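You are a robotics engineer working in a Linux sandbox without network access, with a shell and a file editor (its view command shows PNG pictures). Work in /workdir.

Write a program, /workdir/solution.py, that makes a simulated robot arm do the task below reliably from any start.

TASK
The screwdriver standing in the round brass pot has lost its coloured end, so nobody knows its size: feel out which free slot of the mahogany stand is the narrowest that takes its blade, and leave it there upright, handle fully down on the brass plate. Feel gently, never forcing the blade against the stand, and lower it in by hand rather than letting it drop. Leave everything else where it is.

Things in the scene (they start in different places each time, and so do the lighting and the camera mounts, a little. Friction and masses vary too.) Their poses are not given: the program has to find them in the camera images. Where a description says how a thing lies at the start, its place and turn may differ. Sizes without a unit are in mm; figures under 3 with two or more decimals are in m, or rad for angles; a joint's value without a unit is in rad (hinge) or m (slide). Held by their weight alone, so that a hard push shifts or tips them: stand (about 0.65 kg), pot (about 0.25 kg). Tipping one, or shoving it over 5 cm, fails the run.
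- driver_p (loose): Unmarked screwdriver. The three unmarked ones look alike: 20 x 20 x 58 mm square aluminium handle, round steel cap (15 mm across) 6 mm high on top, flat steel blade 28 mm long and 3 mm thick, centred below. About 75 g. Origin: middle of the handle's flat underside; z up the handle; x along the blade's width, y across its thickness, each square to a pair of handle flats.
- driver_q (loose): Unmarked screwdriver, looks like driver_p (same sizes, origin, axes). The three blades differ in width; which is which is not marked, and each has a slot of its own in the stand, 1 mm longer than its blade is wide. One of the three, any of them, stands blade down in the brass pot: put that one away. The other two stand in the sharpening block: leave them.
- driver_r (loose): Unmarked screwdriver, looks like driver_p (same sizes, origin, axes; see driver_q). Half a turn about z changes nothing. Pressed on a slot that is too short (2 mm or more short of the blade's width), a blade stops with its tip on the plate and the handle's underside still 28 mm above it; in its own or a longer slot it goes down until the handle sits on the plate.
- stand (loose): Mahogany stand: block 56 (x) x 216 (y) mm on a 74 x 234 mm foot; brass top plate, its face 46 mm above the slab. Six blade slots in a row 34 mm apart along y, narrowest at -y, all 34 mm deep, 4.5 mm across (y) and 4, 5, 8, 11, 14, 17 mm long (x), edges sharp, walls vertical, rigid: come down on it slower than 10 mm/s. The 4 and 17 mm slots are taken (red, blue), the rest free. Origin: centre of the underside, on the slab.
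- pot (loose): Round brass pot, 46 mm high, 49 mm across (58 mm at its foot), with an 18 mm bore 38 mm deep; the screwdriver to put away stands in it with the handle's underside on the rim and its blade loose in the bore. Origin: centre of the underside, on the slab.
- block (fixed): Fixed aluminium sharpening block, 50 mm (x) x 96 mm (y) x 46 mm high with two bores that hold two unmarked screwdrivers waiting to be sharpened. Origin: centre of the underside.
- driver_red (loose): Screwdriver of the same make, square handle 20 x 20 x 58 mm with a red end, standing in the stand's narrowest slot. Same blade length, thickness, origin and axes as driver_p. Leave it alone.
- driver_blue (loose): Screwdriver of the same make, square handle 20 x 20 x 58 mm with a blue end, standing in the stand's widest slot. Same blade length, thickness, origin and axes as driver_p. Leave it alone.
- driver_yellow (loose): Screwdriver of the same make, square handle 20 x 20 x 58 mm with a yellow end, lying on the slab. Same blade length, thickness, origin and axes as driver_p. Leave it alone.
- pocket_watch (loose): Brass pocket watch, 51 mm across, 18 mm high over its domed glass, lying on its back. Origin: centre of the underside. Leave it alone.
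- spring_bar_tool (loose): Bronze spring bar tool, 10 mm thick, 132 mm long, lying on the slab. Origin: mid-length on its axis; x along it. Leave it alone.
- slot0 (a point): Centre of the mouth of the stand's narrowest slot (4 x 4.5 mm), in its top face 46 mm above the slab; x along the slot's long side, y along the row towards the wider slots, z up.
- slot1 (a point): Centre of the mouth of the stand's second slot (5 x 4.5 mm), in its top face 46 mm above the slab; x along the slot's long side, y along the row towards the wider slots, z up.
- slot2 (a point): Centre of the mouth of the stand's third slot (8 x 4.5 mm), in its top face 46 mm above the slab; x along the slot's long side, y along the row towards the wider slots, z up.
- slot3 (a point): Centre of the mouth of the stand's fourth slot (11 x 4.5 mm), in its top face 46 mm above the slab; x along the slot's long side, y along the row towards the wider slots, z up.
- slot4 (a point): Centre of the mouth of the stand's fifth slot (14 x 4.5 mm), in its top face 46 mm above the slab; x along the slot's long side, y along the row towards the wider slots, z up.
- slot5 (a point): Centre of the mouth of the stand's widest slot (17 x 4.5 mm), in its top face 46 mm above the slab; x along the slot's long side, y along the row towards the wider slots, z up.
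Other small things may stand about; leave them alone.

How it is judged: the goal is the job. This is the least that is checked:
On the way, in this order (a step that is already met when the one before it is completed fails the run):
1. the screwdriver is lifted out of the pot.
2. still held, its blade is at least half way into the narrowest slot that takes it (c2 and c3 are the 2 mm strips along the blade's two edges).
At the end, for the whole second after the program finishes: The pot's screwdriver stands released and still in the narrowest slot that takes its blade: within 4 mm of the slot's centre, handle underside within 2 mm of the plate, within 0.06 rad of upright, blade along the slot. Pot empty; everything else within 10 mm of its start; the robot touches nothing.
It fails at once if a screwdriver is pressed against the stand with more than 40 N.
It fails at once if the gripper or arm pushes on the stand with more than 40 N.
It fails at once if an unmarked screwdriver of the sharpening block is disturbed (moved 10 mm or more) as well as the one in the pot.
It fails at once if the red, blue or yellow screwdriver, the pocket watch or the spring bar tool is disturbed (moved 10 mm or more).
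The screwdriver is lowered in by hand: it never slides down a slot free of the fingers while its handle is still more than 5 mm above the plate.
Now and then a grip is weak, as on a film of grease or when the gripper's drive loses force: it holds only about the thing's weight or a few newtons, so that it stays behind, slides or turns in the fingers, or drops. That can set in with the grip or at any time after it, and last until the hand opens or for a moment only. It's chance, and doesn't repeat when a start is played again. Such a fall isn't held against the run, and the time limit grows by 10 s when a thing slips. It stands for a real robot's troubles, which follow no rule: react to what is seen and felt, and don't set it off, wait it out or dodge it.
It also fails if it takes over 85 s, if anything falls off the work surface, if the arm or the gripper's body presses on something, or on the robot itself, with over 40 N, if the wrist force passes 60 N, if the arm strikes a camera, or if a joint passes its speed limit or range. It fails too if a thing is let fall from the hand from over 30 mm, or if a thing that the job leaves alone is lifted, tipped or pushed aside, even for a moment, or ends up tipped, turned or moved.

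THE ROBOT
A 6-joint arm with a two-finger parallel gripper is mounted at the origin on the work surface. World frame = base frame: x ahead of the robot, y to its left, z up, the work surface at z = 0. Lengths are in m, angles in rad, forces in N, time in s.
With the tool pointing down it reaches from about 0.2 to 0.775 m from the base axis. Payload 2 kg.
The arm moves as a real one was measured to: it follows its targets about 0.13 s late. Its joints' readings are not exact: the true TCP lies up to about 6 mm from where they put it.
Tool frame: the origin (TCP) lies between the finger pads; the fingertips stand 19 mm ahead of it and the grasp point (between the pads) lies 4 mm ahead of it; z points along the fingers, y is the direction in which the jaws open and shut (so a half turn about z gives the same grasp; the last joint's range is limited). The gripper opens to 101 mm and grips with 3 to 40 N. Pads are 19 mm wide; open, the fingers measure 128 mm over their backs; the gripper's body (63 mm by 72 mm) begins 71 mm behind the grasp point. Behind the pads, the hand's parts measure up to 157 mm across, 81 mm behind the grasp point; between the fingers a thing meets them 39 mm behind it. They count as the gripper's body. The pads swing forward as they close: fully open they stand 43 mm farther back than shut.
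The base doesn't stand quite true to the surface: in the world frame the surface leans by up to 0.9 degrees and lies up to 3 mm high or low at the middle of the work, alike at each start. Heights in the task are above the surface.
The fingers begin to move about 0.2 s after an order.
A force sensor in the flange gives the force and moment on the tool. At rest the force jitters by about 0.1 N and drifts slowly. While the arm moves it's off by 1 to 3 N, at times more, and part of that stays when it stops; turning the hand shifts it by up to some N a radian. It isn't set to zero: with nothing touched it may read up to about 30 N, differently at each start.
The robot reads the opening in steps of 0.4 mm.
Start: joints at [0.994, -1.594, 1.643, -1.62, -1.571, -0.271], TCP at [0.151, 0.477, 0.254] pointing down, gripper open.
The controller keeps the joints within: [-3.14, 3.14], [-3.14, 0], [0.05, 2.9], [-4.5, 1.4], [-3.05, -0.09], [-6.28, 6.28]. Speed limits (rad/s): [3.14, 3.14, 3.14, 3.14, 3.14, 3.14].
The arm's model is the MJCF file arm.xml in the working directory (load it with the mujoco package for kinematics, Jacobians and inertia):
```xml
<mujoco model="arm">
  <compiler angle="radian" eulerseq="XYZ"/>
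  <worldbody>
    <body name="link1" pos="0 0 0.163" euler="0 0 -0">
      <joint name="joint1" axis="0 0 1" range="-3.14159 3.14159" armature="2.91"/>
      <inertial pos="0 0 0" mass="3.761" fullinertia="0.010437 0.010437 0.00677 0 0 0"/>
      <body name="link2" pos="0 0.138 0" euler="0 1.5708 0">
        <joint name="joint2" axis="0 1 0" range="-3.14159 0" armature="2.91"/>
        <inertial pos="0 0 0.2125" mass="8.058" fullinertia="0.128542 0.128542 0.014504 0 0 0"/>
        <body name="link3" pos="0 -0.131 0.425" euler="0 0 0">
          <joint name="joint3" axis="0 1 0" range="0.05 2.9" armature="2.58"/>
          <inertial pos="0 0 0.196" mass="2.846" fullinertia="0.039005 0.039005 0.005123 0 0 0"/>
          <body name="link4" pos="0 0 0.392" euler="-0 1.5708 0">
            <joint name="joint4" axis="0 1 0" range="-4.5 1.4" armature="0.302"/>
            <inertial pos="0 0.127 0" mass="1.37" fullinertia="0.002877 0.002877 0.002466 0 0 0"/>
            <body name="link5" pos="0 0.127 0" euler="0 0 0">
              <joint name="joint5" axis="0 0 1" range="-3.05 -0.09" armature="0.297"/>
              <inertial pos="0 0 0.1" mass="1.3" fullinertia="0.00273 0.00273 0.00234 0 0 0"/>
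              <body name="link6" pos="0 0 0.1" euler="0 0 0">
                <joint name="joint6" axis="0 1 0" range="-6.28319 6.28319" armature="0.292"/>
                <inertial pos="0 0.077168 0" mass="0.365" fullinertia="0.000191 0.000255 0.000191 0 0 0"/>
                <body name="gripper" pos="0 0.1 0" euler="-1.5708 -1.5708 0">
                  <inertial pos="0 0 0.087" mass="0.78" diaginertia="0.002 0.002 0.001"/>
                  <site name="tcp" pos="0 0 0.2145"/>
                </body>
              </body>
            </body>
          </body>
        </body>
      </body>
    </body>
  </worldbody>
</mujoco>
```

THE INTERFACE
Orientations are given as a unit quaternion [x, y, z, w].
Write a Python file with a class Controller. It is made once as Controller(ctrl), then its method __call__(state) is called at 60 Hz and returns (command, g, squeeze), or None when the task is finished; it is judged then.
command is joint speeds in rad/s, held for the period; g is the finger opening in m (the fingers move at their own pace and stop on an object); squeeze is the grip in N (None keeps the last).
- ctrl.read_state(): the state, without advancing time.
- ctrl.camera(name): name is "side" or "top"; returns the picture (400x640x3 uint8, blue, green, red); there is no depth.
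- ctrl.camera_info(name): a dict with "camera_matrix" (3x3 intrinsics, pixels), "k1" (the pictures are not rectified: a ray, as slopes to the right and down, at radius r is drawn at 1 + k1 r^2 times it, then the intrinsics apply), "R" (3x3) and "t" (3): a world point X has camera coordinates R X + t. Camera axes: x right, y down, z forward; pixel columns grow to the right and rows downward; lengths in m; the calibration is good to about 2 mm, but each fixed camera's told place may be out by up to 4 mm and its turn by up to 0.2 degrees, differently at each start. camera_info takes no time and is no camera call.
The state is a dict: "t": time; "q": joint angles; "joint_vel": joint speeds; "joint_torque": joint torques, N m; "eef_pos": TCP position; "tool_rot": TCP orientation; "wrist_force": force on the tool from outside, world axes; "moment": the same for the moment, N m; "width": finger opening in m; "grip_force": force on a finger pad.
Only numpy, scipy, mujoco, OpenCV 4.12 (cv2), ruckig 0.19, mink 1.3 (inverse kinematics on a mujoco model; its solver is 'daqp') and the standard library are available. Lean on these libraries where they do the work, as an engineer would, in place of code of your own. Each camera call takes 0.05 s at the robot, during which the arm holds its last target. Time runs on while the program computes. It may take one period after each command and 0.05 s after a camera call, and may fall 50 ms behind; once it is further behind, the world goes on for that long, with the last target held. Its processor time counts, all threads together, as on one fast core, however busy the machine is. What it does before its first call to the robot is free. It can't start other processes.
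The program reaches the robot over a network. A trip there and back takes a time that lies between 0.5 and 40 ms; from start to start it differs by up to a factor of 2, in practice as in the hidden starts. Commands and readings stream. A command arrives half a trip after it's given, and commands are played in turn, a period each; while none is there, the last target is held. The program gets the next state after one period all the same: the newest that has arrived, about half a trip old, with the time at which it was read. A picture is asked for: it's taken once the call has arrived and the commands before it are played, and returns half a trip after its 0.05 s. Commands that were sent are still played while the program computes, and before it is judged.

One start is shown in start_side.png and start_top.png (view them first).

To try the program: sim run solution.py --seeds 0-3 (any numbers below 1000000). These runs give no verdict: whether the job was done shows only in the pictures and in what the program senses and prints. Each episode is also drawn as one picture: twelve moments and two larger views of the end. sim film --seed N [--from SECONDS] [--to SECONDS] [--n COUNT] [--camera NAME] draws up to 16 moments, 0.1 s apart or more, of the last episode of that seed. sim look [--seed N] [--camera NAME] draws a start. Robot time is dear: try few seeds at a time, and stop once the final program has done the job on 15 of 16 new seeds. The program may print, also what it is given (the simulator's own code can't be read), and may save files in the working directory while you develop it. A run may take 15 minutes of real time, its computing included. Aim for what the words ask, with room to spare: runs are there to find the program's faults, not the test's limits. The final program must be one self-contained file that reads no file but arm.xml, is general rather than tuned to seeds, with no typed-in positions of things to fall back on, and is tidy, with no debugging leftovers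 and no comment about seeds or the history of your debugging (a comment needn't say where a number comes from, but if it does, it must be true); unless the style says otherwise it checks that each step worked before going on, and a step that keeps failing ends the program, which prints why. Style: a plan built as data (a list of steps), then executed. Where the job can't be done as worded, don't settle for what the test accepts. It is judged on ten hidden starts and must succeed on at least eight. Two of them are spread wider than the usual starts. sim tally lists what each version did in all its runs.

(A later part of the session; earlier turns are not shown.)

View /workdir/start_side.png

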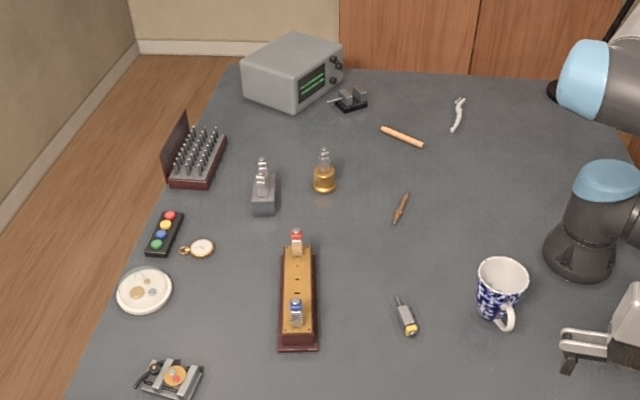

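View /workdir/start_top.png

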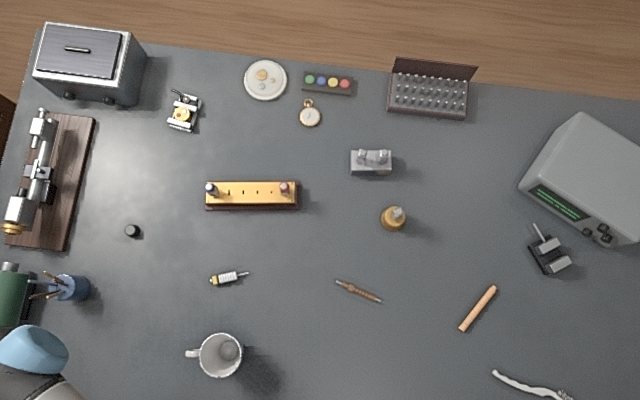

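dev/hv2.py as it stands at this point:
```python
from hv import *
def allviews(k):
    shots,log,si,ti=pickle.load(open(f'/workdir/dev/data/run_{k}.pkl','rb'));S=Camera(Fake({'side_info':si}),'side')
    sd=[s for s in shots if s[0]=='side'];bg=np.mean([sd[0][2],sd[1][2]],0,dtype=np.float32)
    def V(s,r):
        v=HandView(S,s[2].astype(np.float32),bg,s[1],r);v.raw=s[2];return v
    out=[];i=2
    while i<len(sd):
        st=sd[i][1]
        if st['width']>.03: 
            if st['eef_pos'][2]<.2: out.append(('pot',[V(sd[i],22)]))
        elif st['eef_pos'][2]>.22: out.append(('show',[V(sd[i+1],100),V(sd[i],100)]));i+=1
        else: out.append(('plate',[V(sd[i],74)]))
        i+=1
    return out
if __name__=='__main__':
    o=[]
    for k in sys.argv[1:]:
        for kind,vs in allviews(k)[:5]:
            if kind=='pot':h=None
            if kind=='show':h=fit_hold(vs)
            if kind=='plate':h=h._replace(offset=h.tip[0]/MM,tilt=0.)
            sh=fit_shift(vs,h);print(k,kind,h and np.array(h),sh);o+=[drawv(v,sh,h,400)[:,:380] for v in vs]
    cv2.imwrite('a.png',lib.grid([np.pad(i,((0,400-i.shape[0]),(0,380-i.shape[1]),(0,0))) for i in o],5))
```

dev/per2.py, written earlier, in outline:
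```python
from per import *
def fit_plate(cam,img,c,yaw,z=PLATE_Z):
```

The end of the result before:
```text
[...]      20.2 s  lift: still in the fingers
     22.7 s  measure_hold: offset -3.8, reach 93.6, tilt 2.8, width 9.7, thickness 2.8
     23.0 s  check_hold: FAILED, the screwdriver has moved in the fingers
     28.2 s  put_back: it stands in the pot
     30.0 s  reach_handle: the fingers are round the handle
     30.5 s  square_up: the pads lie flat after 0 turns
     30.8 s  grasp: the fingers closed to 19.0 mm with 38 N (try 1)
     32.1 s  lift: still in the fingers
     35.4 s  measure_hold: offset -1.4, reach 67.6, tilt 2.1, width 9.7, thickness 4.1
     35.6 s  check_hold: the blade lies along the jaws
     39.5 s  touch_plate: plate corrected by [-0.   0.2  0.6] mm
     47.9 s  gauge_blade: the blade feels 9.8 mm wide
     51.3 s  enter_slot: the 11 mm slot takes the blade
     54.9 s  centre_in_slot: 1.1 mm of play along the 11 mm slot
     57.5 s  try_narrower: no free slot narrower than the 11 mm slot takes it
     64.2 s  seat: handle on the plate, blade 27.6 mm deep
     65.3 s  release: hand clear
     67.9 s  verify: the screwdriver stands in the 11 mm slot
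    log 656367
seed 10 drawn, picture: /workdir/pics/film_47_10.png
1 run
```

```bash
cd /workdir; md5sum solution.py; sim run solution.py --seeds 2000-2007 > dev/f1.txt; grep -E "^seed|peaks|FAILED|Giving|feels|verify|try [23]|Error|Trace|seat:" dev/f1.txt | cut -c1-170
```

```text
9090d5853e120bc030f49589660832d7  solution.py
seed 2000: ran (45.69 s, 0.53 s of it while the program computed)
  peaks (forces smoothed over 0.04 s; joint_speed as a share of its limit): {'wrist_N': 4.23, 'joint_speed': 0.56}
     24.4 s  gauge_blade: the blade feels 9.9 mm wide
     40.6 s  seat: handle on the plate, blade 27.6 mm deep
     44.1 s  verify: the screwdriver stands in the 11 mm slot
seed 2001: ran (67.72 s, 0.82 s of it while the program computed)
  peaks (forces smoothed over 0.04 s; joint_speed as a share of its limit): {'wrist_N': 4.6, 'joint_speed': 0.68}
     22.1 s  gauge_blade: the blade feels 9.8 mm wide
     27.2 s  centre_in_slot: FAILED, no wall where the slot should end
     62.5 s  seat: handle on the plate, blade 27.6 mm deep
     66.1 s  verify: the screwdriver stands in the 11 mm slot
seed 2002: ran (55.61 s, 0.62 s of it while the program computed)
  peaks (forces smoothed over 0.04 s; joint_speed as a share of its limit): {'wrist_N': 6.26, 'joint_speed': 0.57}
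      9.6 s  check_hold: FAILED, the blade lies across the jaws; a finger would meet the next handle
     34.5 s  gauge_blade: the blade feels 9.9 mm wide
     50.5 s  seat: handle on the plate, blade 27.5 mm deep
     54.0 s  verify: the screwdriver stands in the 11 mm slot
seed 2003: ran (57.95 s, 0.62 s of it while the program computed)
  peaks (forces smoothed over 0.04 s; joint_speed as a share of its limit): {'wrist_N': 5.27, 'joint_speed': 0.57}
     10.2 s  check_hold: FAILED, the blade lies across the jaws; a finger would meet the next handle
     35.9 s  gauge_blade: the blade feels 9.8 mm wide
     52.8 s  seat: handle on the plate, blade 27.6 mm deep
     56.4 s  verify: the screwdriver stands in the 11 mm slot
seed 2004: ran (62.73 s, 0.63 s of it while the program computed)
  peaks (forces smoothed over 0.04 s; joint_speed as a share of its limit): {'wrist_N': 6.06, 'joint_speed': 0.57}
     11.5 s  check_hold: FAILED, the blade lies across the jaws; a finger would meet the next handle
     22.2 s  grasp: the fingers closed to 19.0 mm with 38 N (try 2)
     39.2 s  gauge_blade: the blade feels 9.9 mm wide
     57.6 s  seat: handle on the plate, blade 27.4 mm deep
     61.2 s  verify: the screwdriver stands in the 11 mm slot
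seed 2005: ran (47.33 s, 0.45 s of it while the program computed)
  peaks (forces smoothed over 0.04 s; joint_speed as a share of its limit): {'wrist_N': 5.17, 'joint_speed': 0.56}
     22.2 s  gauge_blade: the blade feels 9.9 mm wide
     42.1 s  seat: handle on the plate, blade 27.6 mm deep
     45.8 s  verify: the screwdriver stands in the 11 mm slot
seed 2006: ran (46.73 s, 0.48 s of it while the program computed)
  peaks (forces smoothed over 0.04 s; joint_speed as a share of its limit): {'wrist_N': 5.36, 'joint_speed': 0.56}
     25.0 s  gauge_blade: the blade feels 9.9 mm wide
     41.5 s  seat: handle on the plate, blade 27.6 mm deep
     45.1 s  verify: the screwdriver stands in the 11 mm slot
seed 2007: ran (43.46 s, 0.45 s of it while the program computed)
  peaks (forces smoothed over 0.04 s; joint_speed as a share of its limit): {'wrist_N': 5.24, 'joint_speed': 0.56}
     22.0 s  gauge_blade: the blade feels 9.8 mm wide
     38.2 s  seat: handle on the plate, blade 27.7 mm deep
     41.9 s  verify: the screwdriver stands in the 11 mm slot
seed 2000 drawn, picture: /workdir/pics/film_55_2000.png
seed 2001 drawn, picture: /workdir/pics/film_55_2001.png
seed 2002 drawn, picture: /workdir/pics/film_55_2002.png
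seed 2003 drawn, picture: /workdir/pics/film_55_2003.png
seed 2004 drawn, picture: /workdir/pics/film_55_2004.png
seed 2005 drawn, picture: /workdir/pics/film_55_2005.png
seed 2006 drawn, picture: /workdir/pics/film_55_2006.png
seed 2007 drawn, picture: /workdir/pics/film_55_2007.png
```

```bash
cd /workdir; sed -n '/^seed 2001: /,/^seed 2002: /p;/^seed 2005: /,/^seed 2006: /p' dev/f1.txt | cut -c1-140; sim film --seed 2001 --from 23 --to 31 --n 12 --camera side
```

View /workdir/pics/film_55_2001.png

```text
seed 2001: ran (67.72 s, 0.82 s of it while the program computed)
  peaks (forces smoothed over 0.04 s; joint_speed as a share of its limit): {'wrist_N': 4.6, 'joint_speed': 0.68}
  printed:
      0.0 s  survey: stand at [0.572 0.165], pot at [ 0.473 -0.129]
      2.8 s  sight_hand: aim corrected by [ 2.9  1.6 -0.6] mm
      4.4 s  reach_handle: the fingers are round the handle
      4.9 s  square_up: the pads lie flat after 0 turns
      5.2 s  grasp: the fingers closed to 19.0 mm with 37 N (try 1)
      6.5 s  lift: still in the fingers
      9.6 s  measure_hold: offset -2.8, reach 68.3, tilt 1.8, width 9.5, thickness 2.9
      9.9 s  check_hold: the blade lies along the jaws
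     13.8 s  touch_plate: plate corrected by [ 0.3  3.9 -0. ] mm
     22.1 s  gauge_blade: the blade feels 9.8 mm wide
     25.6 s  enter_slot: the 11 mm slot takes the blade
     27.2 s  centre_in_slot: FAILED, no wall where the slot should end
     28.4 s  lift: still in the fingers
     30.9 s  measure_hold: offset -3.8, reach 68.8, tilt 0.3, width 9.7, thickness 2.5
     36.3 s  put_back: it stands in the pot
     38.1 s  reach_handle: the fingers are round the handle
     38.6 s  square_up: the pads lie flat after 0 turns
     39.0 s  grasp: the fingers closed to 19.0 mm with 38 N (try 1)
     40.3 s  lift: still in the fingers
     43.4 s  measure_hold: offset -0.7, reach 68.6, tilt 1.8, width 9.5, thickness 2.7
     43.6 s  check_hold: the blade lies along the jaws
     47.5 s  touch_plate: plate corrected by [ 0.1 -0.3 -0.2] mm
     47.5 s  gauge_blade: known already
     49.9 s  enter_slot: the 11 mm slot takes the blade
     53.3 s  centre_in_slot: 1.2 mm of play along the 11 mm slot
     55.8 s  try_narrower: no free slot narrower than the 11 mm slot takes it
     62.5 s  seat: handle on the plate, blade 27.6 mm deep
     63.7 s  release: hand clear
     66.1 s  verify: the screwdriver stands in the 11 mm slot
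seed 2002: ran (55.61 s, 0.62 s of it while the program computed)
seed 2005: ran (47.33 s, 0.45 s of it while the program computed)
  peaks (forces smoothed over 0.04 s; joint_speed as a share of its limit): {'wrist_N': 5.17, 'joint_speed': 0.56}
  printed:
      0.0 s  survey: stand at [0.538 0.144], pot at [ 0.601 -0.151]
      3.0 s  sight_hand: aim corrected by [ 1.9  1.8 -0.6] mm
      4.6 s  reach_handle: the fingers are round the handle
      5.1 s  square_up: the pads lie flat after 0 turns
      5.4 s  grasp: the fingers closed to 19.0 mm with 38 N (try 1)
      6.7 s  lift: still in the fingers
      9.8 s  measure_hold: offset -1.9, reach 68.7, tilt 0.9, width 9.2, thickness 3.1
     10.1 s  check_hold: the blade lies along the jaws
     14.2 s  touch_plate: plate corrected by [ 1.4  0.7 -1. ] mm
     22.2 s  gauge_blade: the blade feels 9.9 mm wide
     29.3 s  enter_slot: the 11 mm slot takes the blade
     32.9 s  centre_in_slot: 1.2 mm of play along the 11 mm slot
     35.5 s  try_narrower: no free slot narrower than the 11 mm slot takes it
     42.1 s  seat: handle on the plate, blade 27.6 mm deep
     43.3 s  release: hand clear
     45.8 s  verify: the screwdriver stands in the 11 mm slot
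seed 2006: ran (46.73 s, 0.48 s of it while the program computed)
picture: /workdir/pics/part_2_2001.png
```

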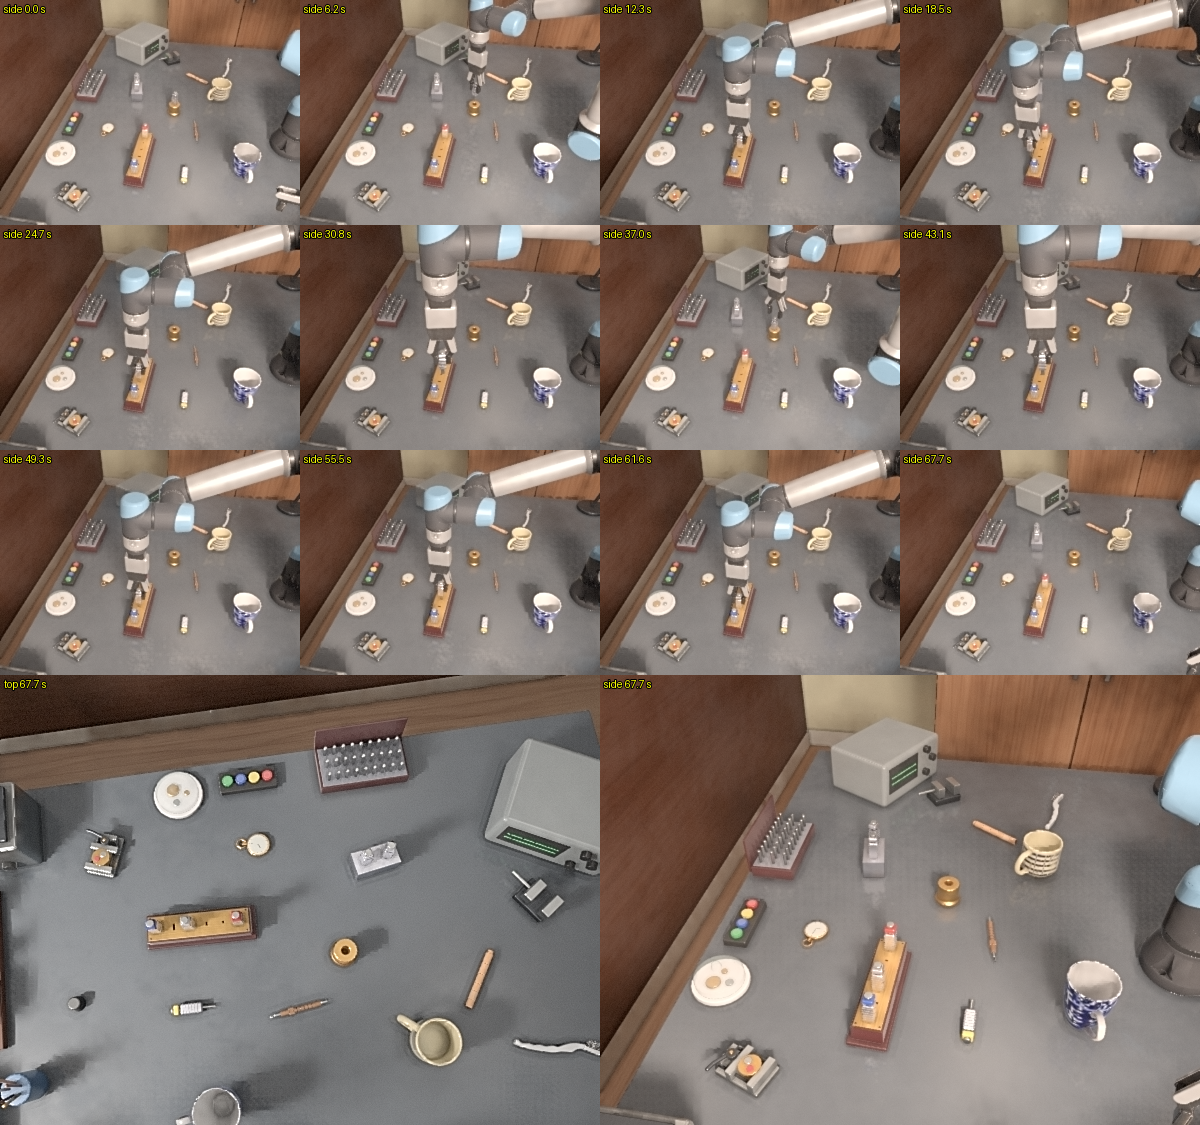

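```bash
cd /workdir; cp dev/rec.py dev/dF.py; cat >> dev/dF.py <<'E'
solution.PLAN[:]=solution.PLAN[:solution.PLAN.index(solution.Job.enter_slot)+1]
E
sim run dev/dF.py --seeds 2005 | cut -c1-150 | tee dev/o.txt; k=$(grep ' log' dev/o.txt | awk '{print $2}'); cd dev; cat > hv3.py <<'E'
from hv2 import *
o=[]
for k in sys.argv[1:]:
    for kind,vs in allviews(k)[:3]:
        if kind=='pot':h=None;g=fit_shift(vs)
        if kind=='show':g,h=fit_hold(vs,g)
        if kind=='plate':h=h._replace(offset=h.tip[0]/MM,tilt=0.);vs[0].all_grey=False;g=fit_shift(vs,h,g,2)
        print(k,kind,h and np.array(h),g);o+=[drawv(v,g,h,400)[:,:380] for v in vs]
    shots,log,si,ti=pickle.load(open(f'data/run_{k}.pkl','rb'));d={n:[s[2] for s in shots if s[0]==n] for n in('top','side')};d.update(top_info=ti,side_info=si);a=Arm();a.update(shots[0][1]);j=Job(Fake(d),a);list(j.survey())
    import per2
    print('slots top',per2.slots(lib.Cam(ti),j.top_empty,j.stand,j.yaw).ravel());c=j.as_side_sees(j.stand);print('slots side',per2.slots(lib.Cam(si),j.side_empty,c,j.yaw).ravel())
    L=np.array(log);print('end',((L[-1,1:4]-j.stand)@j.frame-[0,SLOT_Y[3],0])/MM)
cv2.imwrite('a.png',lib.grid([np.pad(i,((0,400-i.shape[0]),(0,380-i.shape[1]),(0,0))) for i in o],4))
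E
python hv3.py $k
```

View /workdir/dev/a.png

```text
seed 2005: ran (30.69 s, 0.33 s of it while the program computed)
  peaks (forces smoothed over 0.04 s; joint_speed as a share of its limit): {'wrist_N': 2.14, 'joint_speed': 0.56}
  printed:
      0.0 s  survey: stand at [0.538 0.144], pot at [ 0.601 -0.151]
      3.0 s  sight_hand: aim corrected by [ 1.9  1.8 -0.6] mm
      4.6 s  reach_handle: the fingers are round the handle
      5.1 s  square_up: the pads lie flat after 0 turns
      5.4 s  grasp: the fingers closed to 19.0 mm with 38 N (try 1)
      6.8 s  lift: still in the fingers
      9.8 s  measure_hold: offset -0.9, reach 68.3, tilt 0.1, width 9.3, thickness 3.3
     10.1 s  check_hold: the blade lies along the jaws
     14.1 s  touch_plate: plate corrected by [ 1.5  0.6 -0.7] mm
     22.2 s  gauge_blade: the blade feels 9.9 mm wide
     29.4 s  enter_slot: the 11 mm slot takes the blade
    log 28943
seed 2005 drawn, picture: /workdir/pics/film_56_2005.png
1 run
28943 pot None [6.7  1.11]
28943 show [-0.91 68.34  0.07  9.34  3.26] [4.43 3.64]
28943 plate [-0.82 68.34  0.    9.34  3.26] [6.03 0.27]
slots top [0.02 0.38 0.37 0.41 0.47 0.37 0.09 0.73]
slots side [ 0.83  1.73  0.58  1.29  0.45  0.86 -2.37  1.77]
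end [ 0.35  2.67 -3.93]
```

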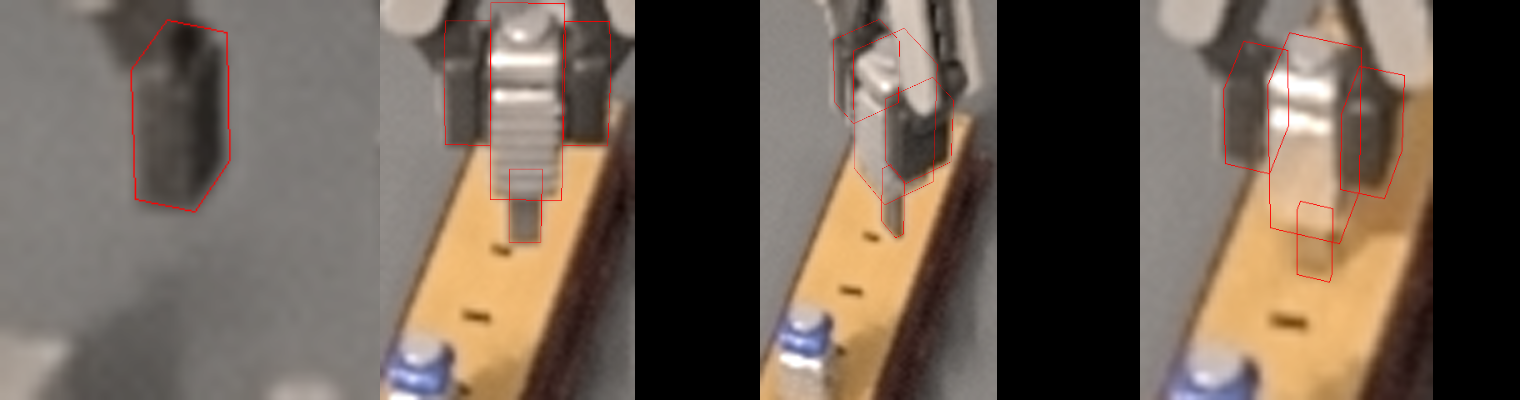

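```bash
cd /workdir; md5sum solution.py; sim run solution.py --seeds 55000-55007 > dev/f2.txt; grep -E "^seed.*(ran|stop)|peaks|FAILED|Giving|feels|verify|try [23]|Error|Trace|seat:|search" dev/f2.txt | cut -c1-170; sim tally
```

```text
9090d5853e120bc030f49589660832d7  solution.py
seed 55000: ran (59.05 s, 0.62 s of it while the program computed)
  peaks (forces smoothed over 0.04 s; joint_speed as a share of its limit): {'wrist_N': 5.85, 'joint_speed': 0.57}
      9.9 s  check_hold: FAILED, the blade lies across the jaws; a finger would meet the next handle
     35.4 s  gauge_blade: the blade feels 9.9 mm wide
     53.8 s  seat: handle on the plate, blade 27.5 mm deep
     57.5 s  verify: the screwdriver stands in the 11 mm slot
seed 55001: ran (56.05 s, 0.67 s of it while the program computed)
  peaks (forces smoothed over 0.04 s; joint_speed as a share of its limit): {'wrist_N': 8.61, 'joint_speed': 0.57}
      9.8 s  check_hold: FAILED, the blade lies across the jaws; a finger would meet the next handle
     34.9 s  gauge_blade: the blade feels 9.9 mm wide
     51.0 s  seat: handle on the plate, blade 27.5 mm deep
     54.5 s  verify: the screwdriver stands in the 11 mm slot
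seed 55002: ran (43.2 s, 0.53 s of it while the program computed)
  peaks (forces smoothed over 0.04 s; joint_speed as a share of its limit): {'wrist_N': 4.97, 'joint_speed': 0.56}
     22.4 s  gauge_blade: the blade feels 9.9 mm wide
     38.3 s  seat: handle on the plate, blade 27.6 mm deep
     41.6 s  verify: the screwdriver stands in the 11 mm slot
seed 55003: ran (43.15 s, 0.46 s of it while the program computed)
  peaks (forces smoothed over 0.04 s; joint_speed as a share of its limit): {'wrist_N': 4.52, 'joint_speed': 0.67}
     22.5 s  gauge_blade: the blade feels 9.8 mm wide
     38.2 s  seat: handle on the plate, blade 27.6 mm deep
     41.6 s  verify: the screwdriver stands in the 11 mm slot
seed 55004: ran (43.47 s, 0.54 s of it while the program computed)
  peaks (forces smoothed over 0.04 s; joint_speed as a share of its limit): {'wrist_N': 4.86, 'joint_speed': 0.62}
     22.3 s  gauge_blade: the blade feels 9.8 mm wide
     38.3 s  seat: handle on the plate, blade 27.6 mm deep
     41.9 s  verify: the screwdriver stands in the 11 mm slot
seed 55005: ran (55.73 s, 0.65 s of it while the program computed)
  peaks (forces smoothed over 0.04 s; joint_speed as a share of its limit): {'wrist_N': 6.33, 'joint_speed': 0.57}
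      9.8 s  check_hold: FAILED, the blade lies across the jaws; a finger would meet the next handle
     34.2 s  gauge_blade: the blade feels 9.9 mm wide
     50.6 s  seat: handle on the plate, blade 27.6 mm deep
     54.1 s  verify: the screwdriver stands in the 11 mm slot
seed 55006: ran (43.58 s, 0.49 s of it while the program computed)
  peaks (forces smoothed over 0.04 s; joint_speed as a share of its limit): {'wrist_N': 4.63, 'joint_speed': 0.56}
     22.5 s  gauge_blade: the blade feels 9.9 mm wide
     38.6 s  seat: handle on the plate, blade 27.6 mm deep
     42.0 s  verify: the screwdriver stands in the 11 mm slot
seed 55007: ran (44.84 s, 0.47 s of it while the program computed)
  peaks (forces smoothed over 0.04 s; joint_speed as a share of its limit): {'wrist_N': 3.66, 'joint_speed': 0.56}
     23.3 s  gauge_blade: the blade feels 9.9 mm wide
     39.7 s  seat: handle on the plate, blade 27.7 mm deep
     43.3 s  verify: the screwdriver stands in the 11 mm slot
versions 1-1: 12 runs
version 2, dev/ex1.py: 1 runs, on seeds 0; peak wrist force 10 N, highest fall 0 mm, largest shift of a thing to be left alone 0 mm
version 3, dev/rec.py: 20 runs, on seeds 0-9,4321-4323,70001,250002,612345,987654; peak wrist force 6 N, highest fall 0 mm, largest shift of a thing to be left alone 0 mm
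version 4, dev/blkL.py: 1 runs, on seeds 2; peak wrist force 5 N, highest fall 0 mm, largest shift of a thing to be left alone 0 mm
version 5, dev/blkR.py: 1 runs, on seeds 2; peak wrist force 6 N, highest fall 0 mm, largest shift of a thing to be left alone 0 mm
version 6, dev/dA.py: 1 runs, on seeds 0; peak wrist force 7 N, highest fall 0 mm, largest shift of a thing to be left alone 0 mm
version 7, dev/dB.py: 5 runs, on seeds 4-5; peak wrist force 7 N, highest fall 148 mm, largest shift of a thing to be left alone 0 mm
version 8, dev/dC.py: 1 runs, on seeds 9; peak wrist force 6 N, highest fall 12 mm, largest shift of a thing to be left alone 0 mm
version 9, dev/dC.py: 1 runs, on seeds 8; peak wrist force 4 N, highest fall 11 mm, largest shift of a thing to be left alone 0 mm
version 10, dev/dD.py: 3 runs, on seeds 10; peak wrist force 10 N, highest fall 14 mm, largest shift of a thing to be left alone 83 mm
version 11, dev/dE.py: 1 runs, on seeds 11; peak wrist force 5 N, highest fall 0 mm, largest shift of a thing to be left alone 0 mm
version 12, solution.py as it stands: 16 runs, on seeds 2000-2007,55000-55007; peak wrist force 9 N, highest fall 0 mm, largest shift of a thing to be left alone 0 mm
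version 13, dev/dF.py: 1 runs, on seeds 2005; peak wrist force 2 N, highest fall 0 mm, largest shift of a thing to be left alone 0 mm
```

```bash
cd /workdir; python - <<'E'
import glob,cv2,numpy as np,re,collections
fs=sorted(glob.glob('pics/film_55_*.png')+glob.glob('pics/film_*_5500?.png'));print(len(fs))
o=[cv2.imread(f)[770:1090,720:1100] for f in fs]
cv2.imwrite('dev/a.png',np.vstack([np.hstack(o[i:i+4]) for i in range(0,16,4)]))
s=open('solution.py').read();c=collections.Counter(re.findall(r'[A-Za-z_]\w+',s))
print([n for n in re.findall(r'def (\w+)',s)+re.findall(r'^([A-Z_]+)\b',s,re.M) if c[n]<2], len(s.splitlines()))
E
grep -nE "print\(|seed|open\(|TODO" solution.py; md5sum solution.py
```

View /workdir/dev/a.png

```text
16
['__call__', 'X'] 1078
1059:        print(f"{self.arm.state['t']:5.1f} s  {step.__name__}: {text}")
1073:                    print(f"Giving up: {step.__name__} has failed {MAX_FAILURES} times.")
9090d5853e120bc030f49589660832d7  solution.py
```

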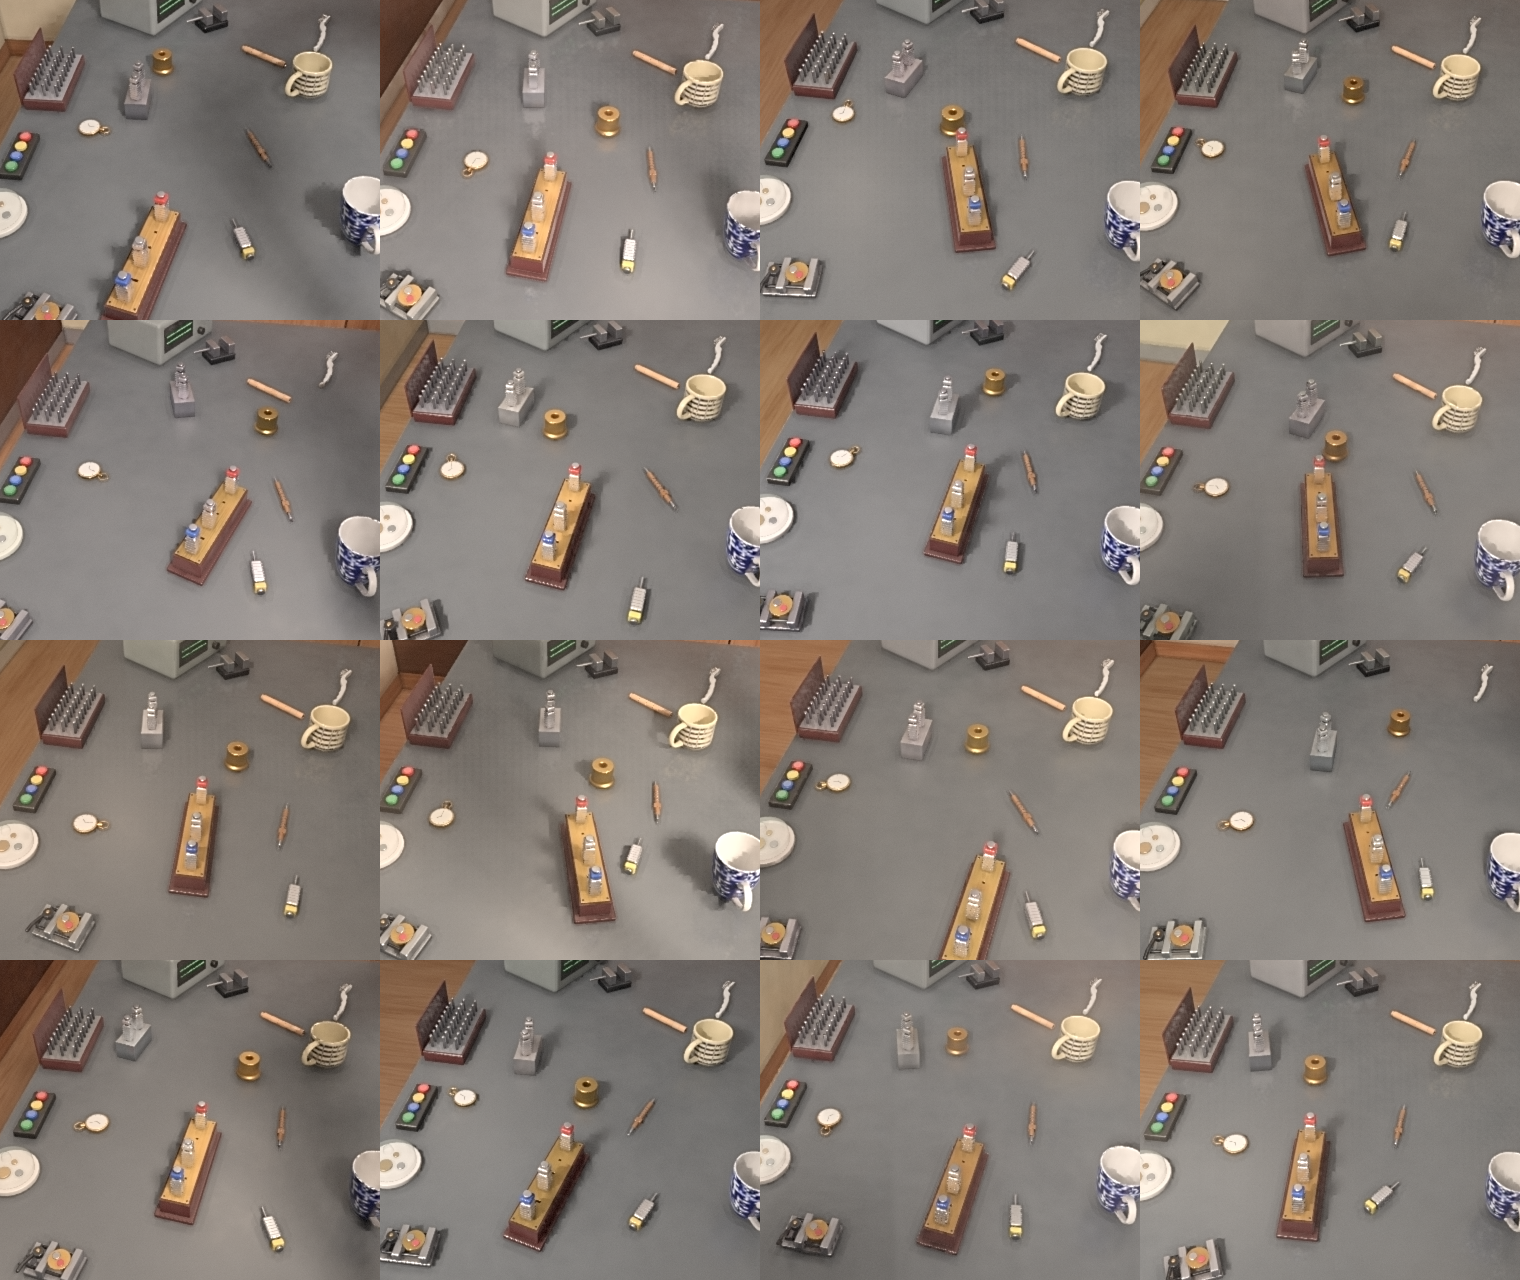

